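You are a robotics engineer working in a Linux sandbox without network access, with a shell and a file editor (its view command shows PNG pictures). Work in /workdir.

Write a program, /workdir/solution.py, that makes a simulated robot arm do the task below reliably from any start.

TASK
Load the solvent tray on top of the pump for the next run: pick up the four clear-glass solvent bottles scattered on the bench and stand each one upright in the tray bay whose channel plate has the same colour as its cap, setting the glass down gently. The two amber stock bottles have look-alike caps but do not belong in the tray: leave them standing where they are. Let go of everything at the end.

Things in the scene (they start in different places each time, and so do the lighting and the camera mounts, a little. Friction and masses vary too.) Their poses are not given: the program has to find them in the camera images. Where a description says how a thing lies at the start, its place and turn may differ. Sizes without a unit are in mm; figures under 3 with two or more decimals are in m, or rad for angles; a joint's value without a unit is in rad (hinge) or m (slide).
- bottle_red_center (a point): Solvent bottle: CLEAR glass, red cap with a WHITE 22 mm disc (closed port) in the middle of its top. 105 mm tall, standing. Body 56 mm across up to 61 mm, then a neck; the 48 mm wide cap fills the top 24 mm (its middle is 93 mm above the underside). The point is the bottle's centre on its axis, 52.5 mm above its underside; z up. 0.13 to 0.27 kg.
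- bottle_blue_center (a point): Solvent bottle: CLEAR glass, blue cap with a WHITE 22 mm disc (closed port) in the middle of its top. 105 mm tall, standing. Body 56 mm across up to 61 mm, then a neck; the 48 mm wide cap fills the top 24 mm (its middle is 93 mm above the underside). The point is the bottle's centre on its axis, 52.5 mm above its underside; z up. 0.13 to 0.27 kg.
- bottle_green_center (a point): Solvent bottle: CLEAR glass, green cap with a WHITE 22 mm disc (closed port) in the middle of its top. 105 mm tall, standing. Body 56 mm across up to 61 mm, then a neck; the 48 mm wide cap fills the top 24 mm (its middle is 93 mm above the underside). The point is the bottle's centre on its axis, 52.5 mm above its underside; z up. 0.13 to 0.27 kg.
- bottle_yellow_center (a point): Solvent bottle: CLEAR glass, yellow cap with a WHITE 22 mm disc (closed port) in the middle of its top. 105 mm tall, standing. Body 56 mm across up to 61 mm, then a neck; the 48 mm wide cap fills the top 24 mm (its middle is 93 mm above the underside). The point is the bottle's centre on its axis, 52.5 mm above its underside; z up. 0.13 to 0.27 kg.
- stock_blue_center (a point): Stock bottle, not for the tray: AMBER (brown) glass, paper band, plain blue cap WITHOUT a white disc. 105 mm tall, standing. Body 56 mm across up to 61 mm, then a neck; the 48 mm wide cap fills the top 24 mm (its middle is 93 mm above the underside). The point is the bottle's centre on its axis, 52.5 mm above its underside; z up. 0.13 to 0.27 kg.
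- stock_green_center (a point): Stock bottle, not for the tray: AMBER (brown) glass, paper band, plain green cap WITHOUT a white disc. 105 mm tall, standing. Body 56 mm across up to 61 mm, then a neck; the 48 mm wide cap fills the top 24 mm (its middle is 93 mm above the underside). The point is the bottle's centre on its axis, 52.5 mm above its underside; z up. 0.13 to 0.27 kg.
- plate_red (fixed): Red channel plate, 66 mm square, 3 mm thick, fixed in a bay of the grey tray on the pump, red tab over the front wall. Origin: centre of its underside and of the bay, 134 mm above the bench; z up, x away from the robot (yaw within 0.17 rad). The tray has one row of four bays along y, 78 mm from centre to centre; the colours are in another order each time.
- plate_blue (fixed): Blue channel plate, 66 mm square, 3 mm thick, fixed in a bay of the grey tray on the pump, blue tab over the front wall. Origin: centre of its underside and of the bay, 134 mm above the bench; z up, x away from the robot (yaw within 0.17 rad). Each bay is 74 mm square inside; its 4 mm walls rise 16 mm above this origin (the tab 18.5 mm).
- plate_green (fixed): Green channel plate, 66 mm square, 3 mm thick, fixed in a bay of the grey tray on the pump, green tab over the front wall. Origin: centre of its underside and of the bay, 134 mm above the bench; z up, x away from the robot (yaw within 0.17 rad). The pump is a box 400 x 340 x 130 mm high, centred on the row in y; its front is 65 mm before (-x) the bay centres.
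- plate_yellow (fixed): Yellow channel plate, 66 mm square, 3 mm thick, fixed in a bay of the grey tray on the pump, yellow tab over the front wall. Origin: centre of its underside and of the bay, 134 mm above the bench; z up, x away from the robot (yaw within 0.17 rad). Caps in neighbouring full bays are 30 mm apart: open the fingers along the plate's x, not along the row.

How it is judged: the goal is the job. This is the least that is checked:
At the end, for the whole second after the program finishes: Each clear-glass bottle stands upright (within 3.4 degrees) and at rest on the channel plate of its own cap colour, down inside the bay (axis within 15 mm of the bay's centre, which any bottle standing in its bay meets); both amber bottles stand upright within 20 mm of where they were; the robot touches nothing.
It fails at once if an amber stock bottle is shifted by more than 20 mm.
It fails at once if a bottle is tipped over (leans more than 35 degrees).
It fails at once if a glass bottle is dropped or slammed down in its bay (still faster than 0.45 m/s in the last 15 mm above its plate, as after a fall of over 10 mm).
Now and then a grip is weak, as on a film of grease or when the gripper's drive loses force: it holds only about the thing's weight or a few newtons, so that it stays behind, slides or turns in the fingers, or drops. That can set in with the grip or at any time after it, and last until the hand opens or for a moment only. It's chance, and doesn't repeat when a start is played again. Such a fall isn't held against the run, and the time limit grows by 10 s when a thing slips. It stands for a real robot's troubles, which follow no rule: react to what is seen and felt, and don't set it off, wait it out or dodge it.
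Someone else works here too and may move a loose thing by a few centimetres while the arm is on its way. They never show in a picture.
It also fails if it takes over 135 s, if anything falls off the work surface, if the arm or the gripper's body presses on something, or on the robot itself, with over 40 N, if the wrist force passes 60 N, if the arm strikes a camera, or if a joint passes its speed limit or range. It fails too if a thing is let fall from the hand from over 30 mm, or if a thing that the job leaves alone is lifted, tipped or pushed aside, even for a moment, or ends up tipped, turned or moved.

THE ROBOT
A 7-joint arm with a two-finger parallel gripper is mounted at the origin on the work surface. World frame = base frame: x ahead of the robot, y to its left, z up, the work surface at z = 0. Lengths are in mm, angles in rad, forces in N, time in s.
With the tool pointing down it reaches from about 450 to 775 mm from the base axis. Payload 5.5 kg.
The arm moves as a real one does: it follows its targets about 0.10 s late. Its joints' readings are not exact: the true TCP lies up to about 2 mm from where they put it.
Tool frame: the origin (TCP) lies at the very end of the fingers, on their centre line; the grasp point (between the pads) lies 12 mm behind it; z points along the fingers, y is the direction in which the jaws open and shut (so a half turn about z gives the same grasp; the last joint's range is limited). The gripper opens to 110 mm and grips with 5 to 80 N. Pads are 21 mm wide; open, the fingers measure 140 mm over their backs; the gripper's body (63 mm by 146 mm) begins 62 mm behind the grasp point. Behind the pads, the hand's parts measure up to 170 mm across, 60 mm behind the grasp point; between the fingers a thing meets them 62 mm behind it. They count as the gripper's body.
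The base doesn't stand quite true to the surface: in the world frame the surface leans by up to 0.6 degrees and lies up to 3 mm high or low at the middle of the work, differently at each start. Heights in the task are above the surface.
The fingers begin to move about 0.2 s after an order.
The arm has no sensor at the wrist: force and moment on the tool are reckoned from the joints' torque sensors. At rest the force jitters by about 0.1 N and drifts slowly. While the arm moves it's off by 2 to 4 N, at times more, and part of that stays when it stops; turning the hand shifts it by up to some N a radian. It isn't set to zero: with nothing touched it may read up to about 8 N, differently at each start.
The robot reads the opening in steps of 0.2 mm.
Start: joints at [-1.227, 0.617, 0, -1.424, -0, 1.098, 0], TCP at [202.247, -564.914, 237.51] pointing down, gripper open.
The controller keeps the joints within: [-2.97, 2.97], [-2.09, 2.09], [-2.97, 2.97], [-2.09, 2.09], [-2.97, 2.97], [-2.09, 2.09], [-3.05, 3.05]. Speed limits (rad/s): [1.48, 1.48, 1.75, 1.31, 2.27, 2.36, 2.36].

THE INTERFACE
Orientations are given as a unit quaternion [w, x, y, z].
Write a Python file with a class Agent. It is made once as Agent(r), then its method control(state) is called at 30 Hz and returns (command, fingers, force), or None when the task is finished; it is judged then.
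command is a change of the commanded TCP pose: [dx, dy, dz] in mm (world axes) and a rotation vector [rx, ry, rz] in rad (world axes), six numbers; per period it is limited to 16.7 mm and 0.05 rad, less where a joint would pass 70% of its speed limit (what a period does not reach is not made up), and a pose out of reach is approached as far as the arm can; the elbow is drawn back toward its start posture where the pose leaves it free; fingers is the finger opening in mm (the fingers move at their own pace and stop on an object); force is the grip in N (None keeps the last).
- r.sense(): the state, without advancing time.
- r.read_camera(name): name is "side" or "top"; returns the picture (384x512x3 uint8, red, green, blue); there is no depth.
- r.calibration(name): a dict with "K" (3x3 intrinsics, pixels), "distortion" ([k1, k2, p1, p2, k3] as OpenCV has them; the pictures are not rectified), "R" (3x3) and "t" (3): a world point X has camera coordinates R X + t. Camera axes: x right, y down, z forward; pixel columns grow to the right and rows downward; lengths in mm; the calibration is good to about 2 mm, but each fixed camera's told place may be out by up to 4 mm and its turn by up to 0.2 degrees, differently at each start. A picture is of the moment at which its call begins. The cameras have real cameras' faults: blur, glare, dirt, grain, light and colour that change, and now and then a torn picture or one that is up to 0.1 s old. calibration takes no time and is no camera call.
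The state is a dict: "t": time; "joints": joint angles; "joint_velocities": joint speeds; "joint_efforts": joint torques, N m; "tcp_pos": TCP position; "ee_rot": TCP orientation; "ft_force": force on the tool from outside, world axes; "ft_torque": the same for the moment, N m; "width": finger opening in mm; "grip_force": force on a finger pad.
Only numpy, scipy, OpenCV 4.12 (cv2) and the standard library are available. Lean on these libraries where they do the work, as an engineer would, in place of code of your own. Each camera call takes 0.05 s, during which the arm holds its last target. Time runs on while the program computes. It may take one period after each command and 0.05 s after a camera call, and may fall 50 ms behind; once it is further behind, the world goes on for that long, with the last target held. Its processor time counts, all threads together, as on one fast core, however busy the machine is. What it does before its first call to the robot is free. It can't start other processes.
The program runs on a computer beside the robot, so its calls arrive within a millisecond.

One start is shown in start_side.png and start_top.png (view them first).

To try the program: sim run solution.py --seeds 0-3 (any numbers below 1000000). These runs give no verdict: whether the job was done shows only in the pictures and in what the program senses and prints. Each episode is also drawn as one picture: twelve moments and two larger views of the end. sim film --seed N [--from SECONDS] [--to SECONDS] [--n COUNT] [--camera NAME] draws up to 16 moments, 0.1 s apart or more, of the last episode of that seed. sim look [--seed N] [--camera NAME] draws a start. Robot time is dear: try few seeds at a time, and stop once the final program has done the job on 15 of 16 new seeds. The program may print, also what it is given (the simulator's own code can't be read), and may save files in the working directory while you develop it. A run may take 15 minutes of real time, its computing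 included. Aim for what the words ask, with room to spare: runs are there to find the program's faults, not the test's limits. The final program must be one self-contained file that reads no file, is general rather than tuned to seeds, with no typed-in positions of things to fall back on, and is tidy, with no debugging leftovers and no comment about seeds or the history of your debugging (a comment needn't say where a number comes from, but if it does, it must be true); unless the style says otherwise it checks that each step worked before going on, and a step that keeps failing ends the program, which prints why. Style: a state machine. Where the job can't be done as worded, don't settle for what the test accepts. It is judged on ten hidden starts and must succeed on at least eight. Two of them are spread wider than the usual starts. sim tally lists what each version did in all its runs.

View /workdir/start_side.png

View /workdir/start_top.png

```bash
cd /workdir; ls -la; sim --help; nproc; python3 -c "import cv2,scipy,sys;print(cv2.__version__,scipy.__version__,sys.version)"
```

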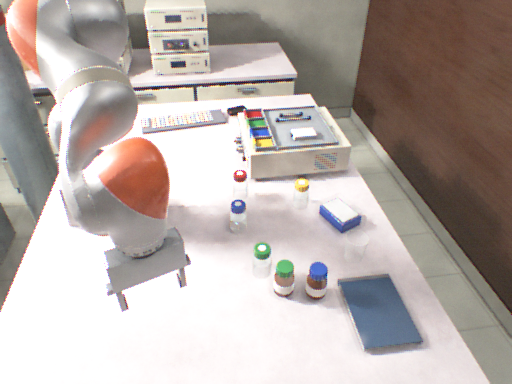

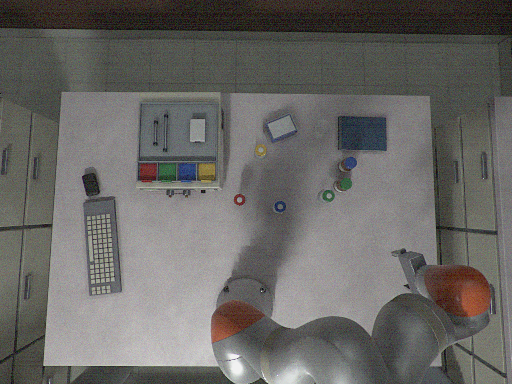

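```text
total 676
drwxr-xr-x  3 agent agent   4096 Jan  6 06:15 .
drwxr-xr-x 23 root  root    4096 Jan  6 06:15 ..
drwxr-xr-x  2 agent agent   4096 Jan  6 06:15 pics
-rw-r--r--  1 agent agent 255833 Jan  1  1970 start_side.png
-rw-r--r--  1 agent agent 420177 Jan  1  1970 start_top.png
usage: sim [-h] {run,look,film,tally} ...

positional arguments:
  {run,look,film,tally}

options:
  -h, --help            show this help message and exit
4
4.12.0 1.16.1 3.13.15 (main, Aug  5 2026, 12:25:43) [GCC 15.3.0]
```

```bash
cd /workdir; for c in run look film tally; do sim $c --help; done; ls pics
cat > probe.py <<'E'
import numpy as np, cv2, pickle, time, os
class Agent:
    def __init__(s,r):
        s.r=r
        d={n:r.calibration(n) for n in('side','top')}
        print(d); print(r.sense())
        ims={n:[] for n in d}
        for i in range(6):
            for n in d: ims[n].append(r.read_camera(n))
        os.makedirs('data',exist_ok=True)
        k=len(os.listdir('data'))
        pickle.dump((d,ims),open(f'data/{k}.pkl','wb'))
        print(k,r.sense()['t'])
    def control(s,st): return None
E
sim run probe.py --seeds 0
```

```text
usage: sim run [-h] [--seeds SEEDS] [--film] program

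positional arguments:
  program

options:
  -h, --help     show this help message and exit
  --seeds SEEDS
  --film
usage: sim look [-h] [--seed SEED] [--camera CAMERA]

options:
  -h, --help       show this help message and exit
  --seed SEED
  --camera CAMERA
usage: sim film [-h] [--seed SEED] [--from START] [--to STOP] [--n N]
                [--camera CAMERA]

options:
  -h, --help       show this help message and exit
  --seed SEED
  --from START
  --to STOP
  --n N
  --camera CAMERA
usage: sim tally [-h] [program]

positional arguments:
  program

options:
  -h, --help  show this help message and exit
seed 0: ran (1.9 s)
  peaks (forces smoothed over 0.04 s; joint_speed as a share of its limit): {'wrist_N': 0.03, 'joint_speed': 0.0}
  printed:
    {'side': {'K': array([[391.672,   0.   , 253.028],
           [  0.   , 391.672, 173.652],
           [  0.   ,   0.   ,   1.   ]]), 'distortion': array([0., 0., 0., 0., 0.]), 'R': array([[ 0.98979889, -0.14227568,  0.00746979],
           [-0.07744614, -0.5813118 , -0.80998684],
           [ 0.1195837 ,  0.80114557, -0.58640047]]), 't': array([-506.57680227,  112.62334857, 1363.79653639])}, 'top': {'K': array([[293.384,   0.   , 256.524],
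           [  0.   , 293.432, 185.292],
           [  0.   ,   0.   ,   1.   ]]), 'distortion': array([-3.283e-02,  3.659e-02, -2.300e-04,  3.000e-05, -1.260e-02]), 'R': array([[-0.00592556, -0.9999769 , -0.00333053],
           [-0.99571099,  0.00620773, -0.09230976],
           [ 0.0923283 ,  0.00276926, -0.99572477]]), 't': array([ -54.91965535,  509.92857421, 1225.16977611])}}
    {'t': 0.0, 'joints': array([-1.22702155e+00,  6.17288182e-01,  4.12890579e-05, -1.42439133e+00,
           -1.33197463e-07,  1.09824468e+00,  4.05796426e-05]), 'joint_velocities': array([-0.00095595, -0.00042663, -0.000552  , -0.00034628,  0.00020125,
            0.00080871,  0.00015119]), 'joint_efforts': array([ -1.90286224, -63.02963237,  -2.26321922,  27.28250892,
            -1.71201117,  -0.49902032,  -0.06719332]), 'tcp_pos': array([ 202.26365152, -564.93001395,  237.52045492]), 'ee_rot': array([ 6.88958218e-04,  5.75744133e-01,  8.17629499e-01, -4.70554892e-04]), 'ft_force': array([ 2.30762169,  2.83160939, -4.64064817]), 'ft_torque': array([ 0.49157618, -0.61719717, -0.13363881]), 'grip_force': 0.0, 'width': 110.474}
    0 0.6
1 run
```

```bash
cd /workdir; cat > probe.py <<'E'
import numpy as np, cv2, pickle, time, os
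class Agent:
    def __init__(s,r):
        s.r=r
        d={n:r.calibration(n) for n in('side','top')}
        ims={n:[] for n in d}
        for i in range(6):
            for n in d: ims[n].append(r.read_camera(n))
        k='%08x'%(int(abs(d['top']['t'][0])*1e6)%(1<<32))
        pickle.dump((d,ims),open(f'data/{k}.pkl','wb'))
        print(k,[(-d[n]['R'].T@d[n]['t']).round() for n in d],d['side']['distortion'],d['side']['K'][0,0],d['top']['K'][0,0])
    def control(s,st): return None
E
sim run probe.py --seeds 1-11 | grep -v peaks; ls data pics
```

```text
seed 1: ran (1.9 s)
  printed:
    02176728 [array([  354., -1079.,   914.]), array([ 390.,  -44., 1288.])] [0. 0. 0. 0. 0.] 391.672 293.384
seed 2: ran (1.9 s)
  printed:
    03fbe246 [array([  340., -1083.,   925.]), array([ 386.,  -36., 1289.])] [0. 0. 0. 0. 0.] 391.672 293.384
seed 3: ran (1.9 s)
  printed:
    026b74b1 [array([  318., -1075.,   891.]), array([ 389.,  -47., 1288.])] [0. 0. 0. 0. 0.] 391.672 293.384
seed 4: ran (1.9 s)
  printed:
    029ce583 [array([  368., -1104.,   932.]), array([ 387.,  -55., 1295.])] [0. 0. 0. 0. 0.] 391.672 293.384
seed 5: ran (1.9 s)
  printed:
    02e50f09 [array([  331., -1091.,   907.]), array([ 388.,  -43., 1277.])] [0. 0. 0. 0. 0.] 391.672 293.384
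seed 6: ran (1.9 s)
  printed:
    03e9dd19 [array([  354., -1097.,   911.]), array([ 425.,  -61., 1282.])] [0. 0. 0. 0. 0.] 391.672 293.384
seed 7: ran (1.9 s)
  printed:
    02c3c156 [array([  325., -1107.,   909.]), array([ 370.,  -63., 1271.])] [0. 0. 0. 0. 0.] 391.672 293.384
seed 8: ran (1.9 s)
  printed:
    04a65368 [array([  365., -1091.,   936.]), array([ 414.,  -33., 1281.])] [0. 0. 0. 0. 0.] 391.672 293.384
seed 9: ran (1.9 s)
  printed:
    02444081 [array([  367., -1075.,   925.]), array([ 396.,  -41., 1290.])] [0. 0. 0. 0. 0.] 391.672 293.384
seed 10: ran (1.9 s)
  printed:
    046d5859 [array([  370., -1081.,   934.]), array([ 423.,  -57., 1299.])] [0. 0. 0. 0. 0.] 391.672 293.384
seed 11: ran (1.9 s)
  printed:
    01de715d [array([  349., -1093.,   938.]), array([ 381.,  -48., 1293.])] [0. 0. 0. 0. 0.] 391.672 293.384
11 run
data:
0.pkl
01de715d.pkl
02176728.pkl
02444081.pkl
026b74b1.pkl
029ce583.pkl
02c3c156.pkl
02e50f09.pkl
03e9dd19.pkl
03fbe246.pkl
046d5859.pkl
04a65368.pkl

pics:
```

```bash
cd /workdir; i=1; for k in 02176728 03fbe246 026b74b1 029ce583 02e50f09 03e9dd19 02c3c156 04a65368 02444081 046d5859 01de715d; do mv data/$k.pkl data/$i.pkl; i=$((i+1)); done
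cat > m.py <<'E'
import pickle,cv2,numpy as np
for n in('top','side'):
    L=[pickle.load(open(f'data/{i}.pkl','rb'))[1][n][0] for i in range(12)]
    im=np.vstack([np.hstack(L[i*3:i*3+3]) for i in range(4)])
    cv2.imwrite(f'pics/all_{n}.png',im[...,::-1])
E
python3 m.py
```

View /workdir/pics/all_top.png

View /workdir/pics/all_side.png

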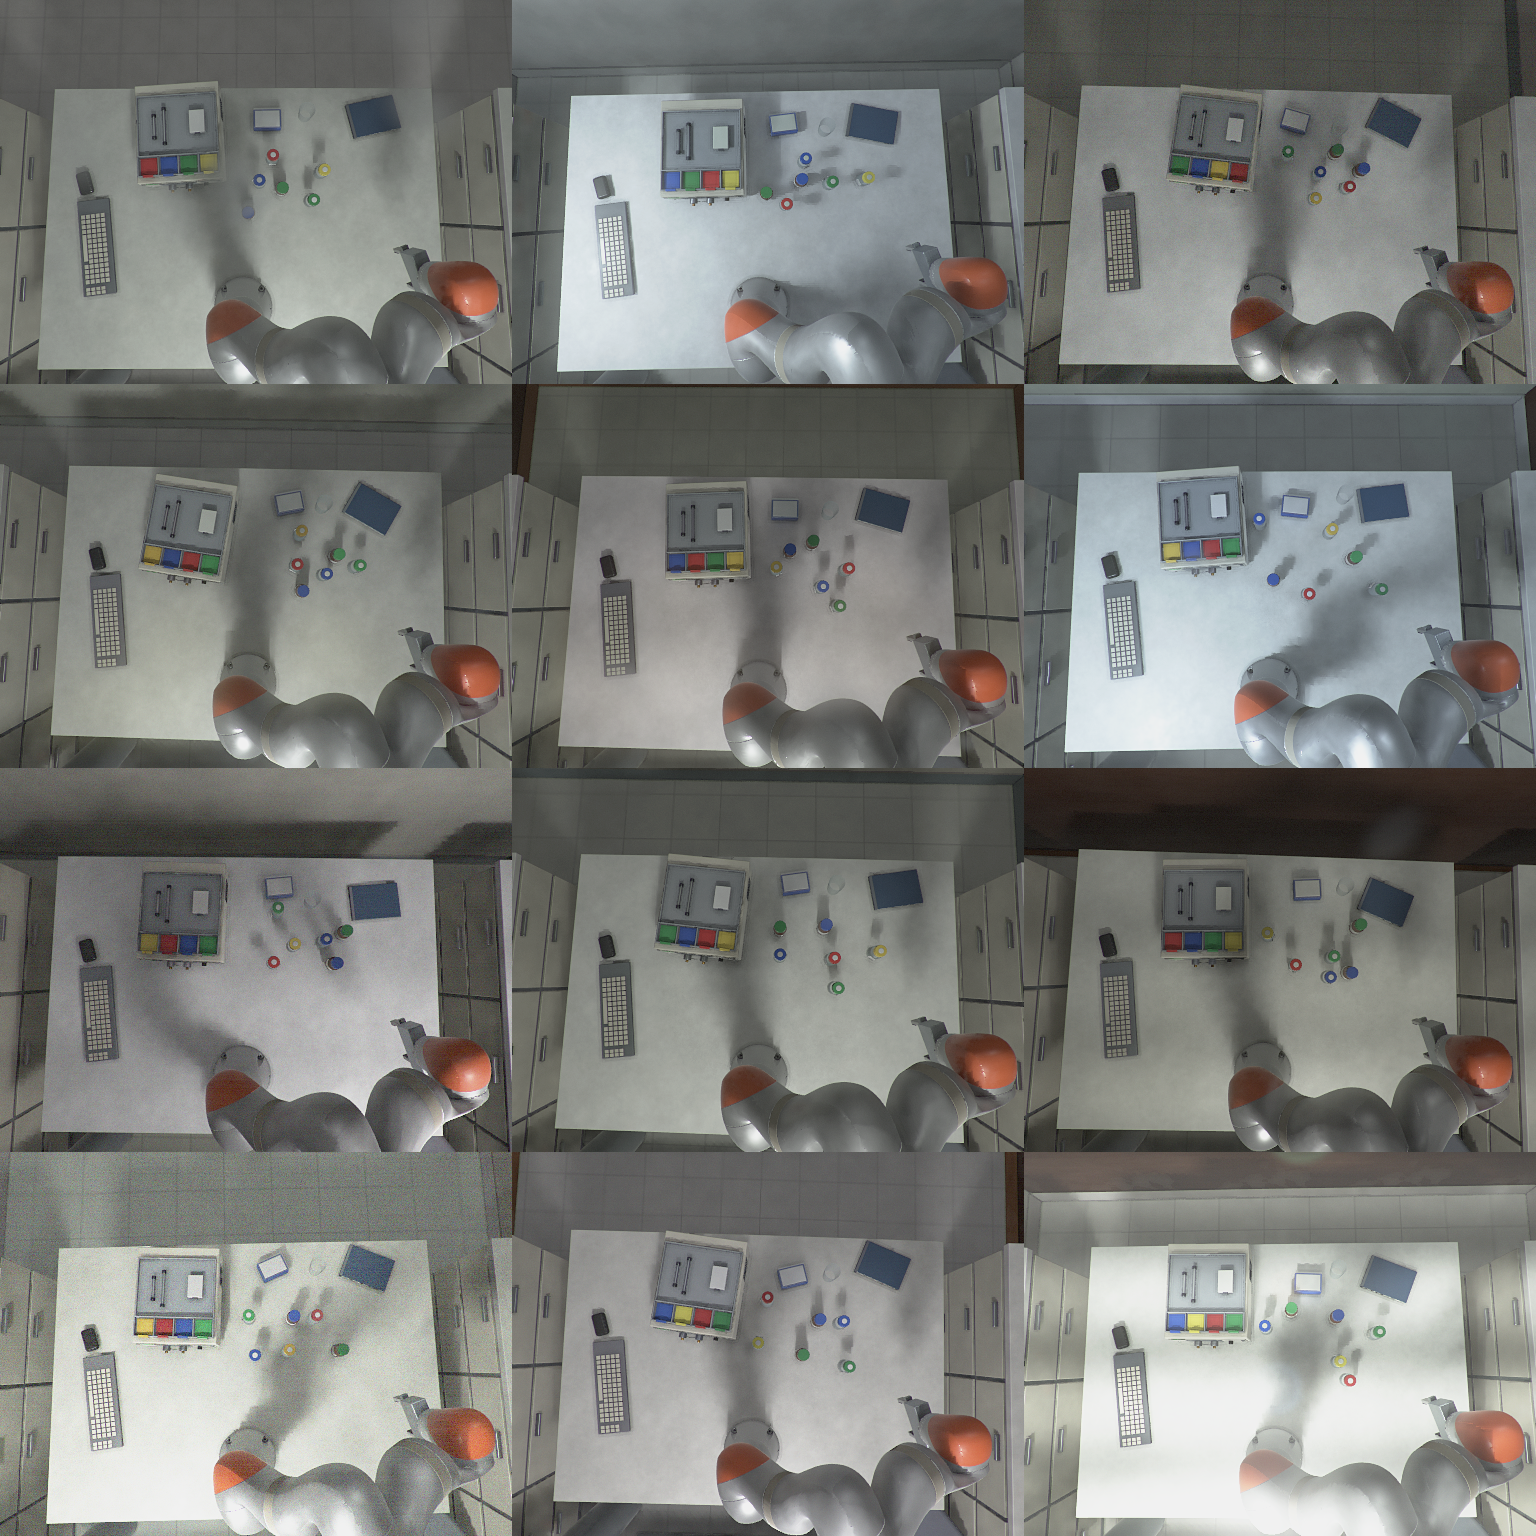

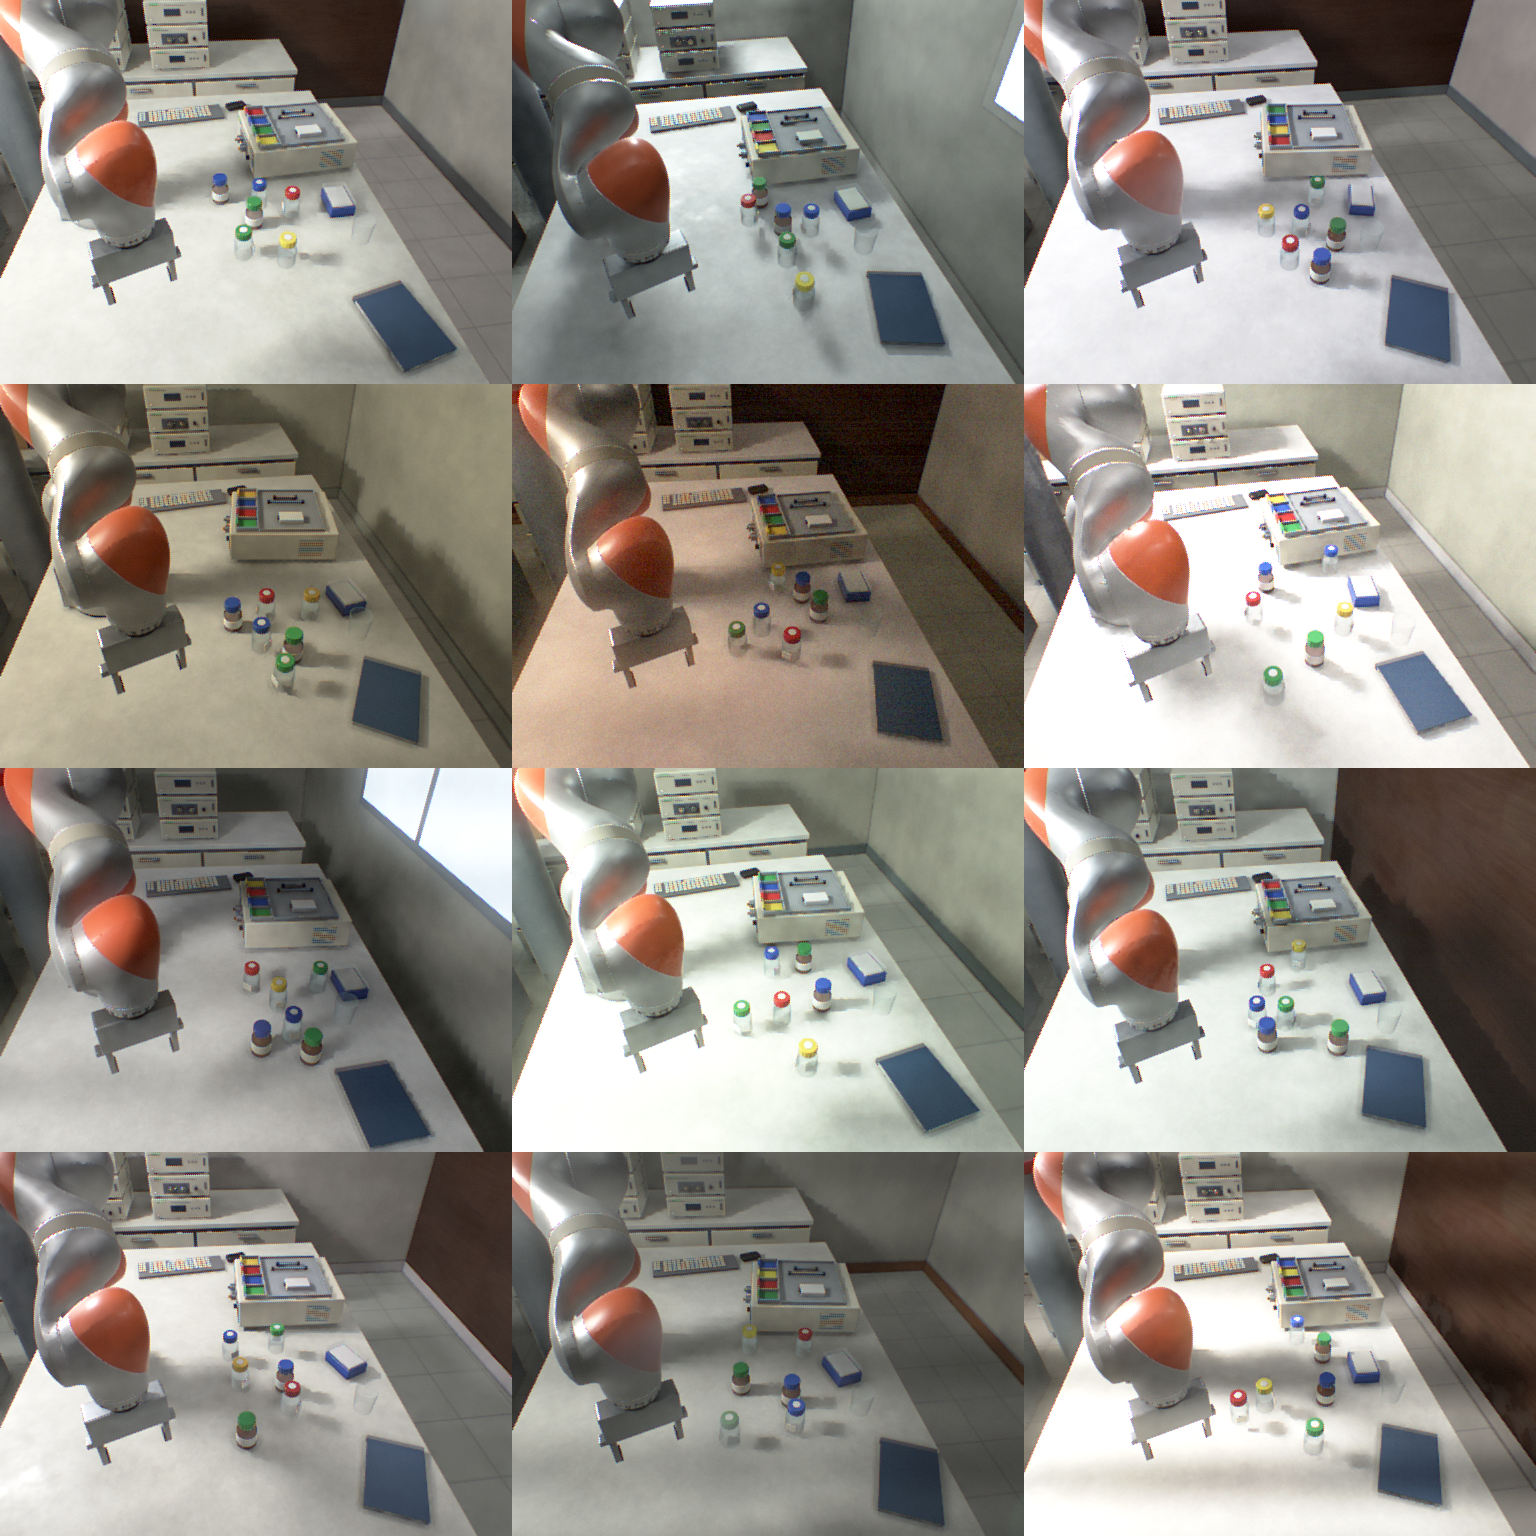

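```bash
cd /workdir; cat > m.py <<'E'
import pickle,cv2,numpy as np
def proj(c,P):
    return cv2.projectPoints(P.reshape(-1,3).astype(float),cv2.Rodrigues(c['R'])[0],c['t'],c['K'],c['distortion'])[0].reshape(*P.shape[:-1],2)
def rect(c,im,z,x0,x1,y0,y1,s):
    X,Y=np.meshgrid(np.arange(x1,x0,-s),np.arange(y1,y0,-s),indexing='ij')
    m=proj(c,np.dstack([X,Y,X*0+z])).astype('f4')
    return cv2.remap(im,m[...,0],m[...,1],cv2.INTER_CUBIC)
if __name__=='__main__':
  rows=[];rows2=[]
  for i in range(12):
    d,ims=pickle.load(open(f'data/{i}.pkl','rb'))
    m={n:np.mean(ims[n],0).astype('u1') for n in d}
    rows.append(np.hstack([rect(d[n],m[n],137,430,630,40,480,.9) for n in('top','side')]))
    rows2.append(np.hstack([rect(d[n],m[n],105,330,800,-520,80,1.4) for n in('top','side')]))
  cv2.imwrite('pics/tray.png',np.hstack([np.vstack(rows[:6]),np.vstack(rows[6:])])[...,::-1])
  cv2.imwrite('pics/caps.png',np.hstack([np.vstack(rows2[:6]),np.vstack(rows2[6:])])[...,::-1])
E
python3 m.py
```

View /workdir/pics/tray.png

View /workdir/pics/caps.png

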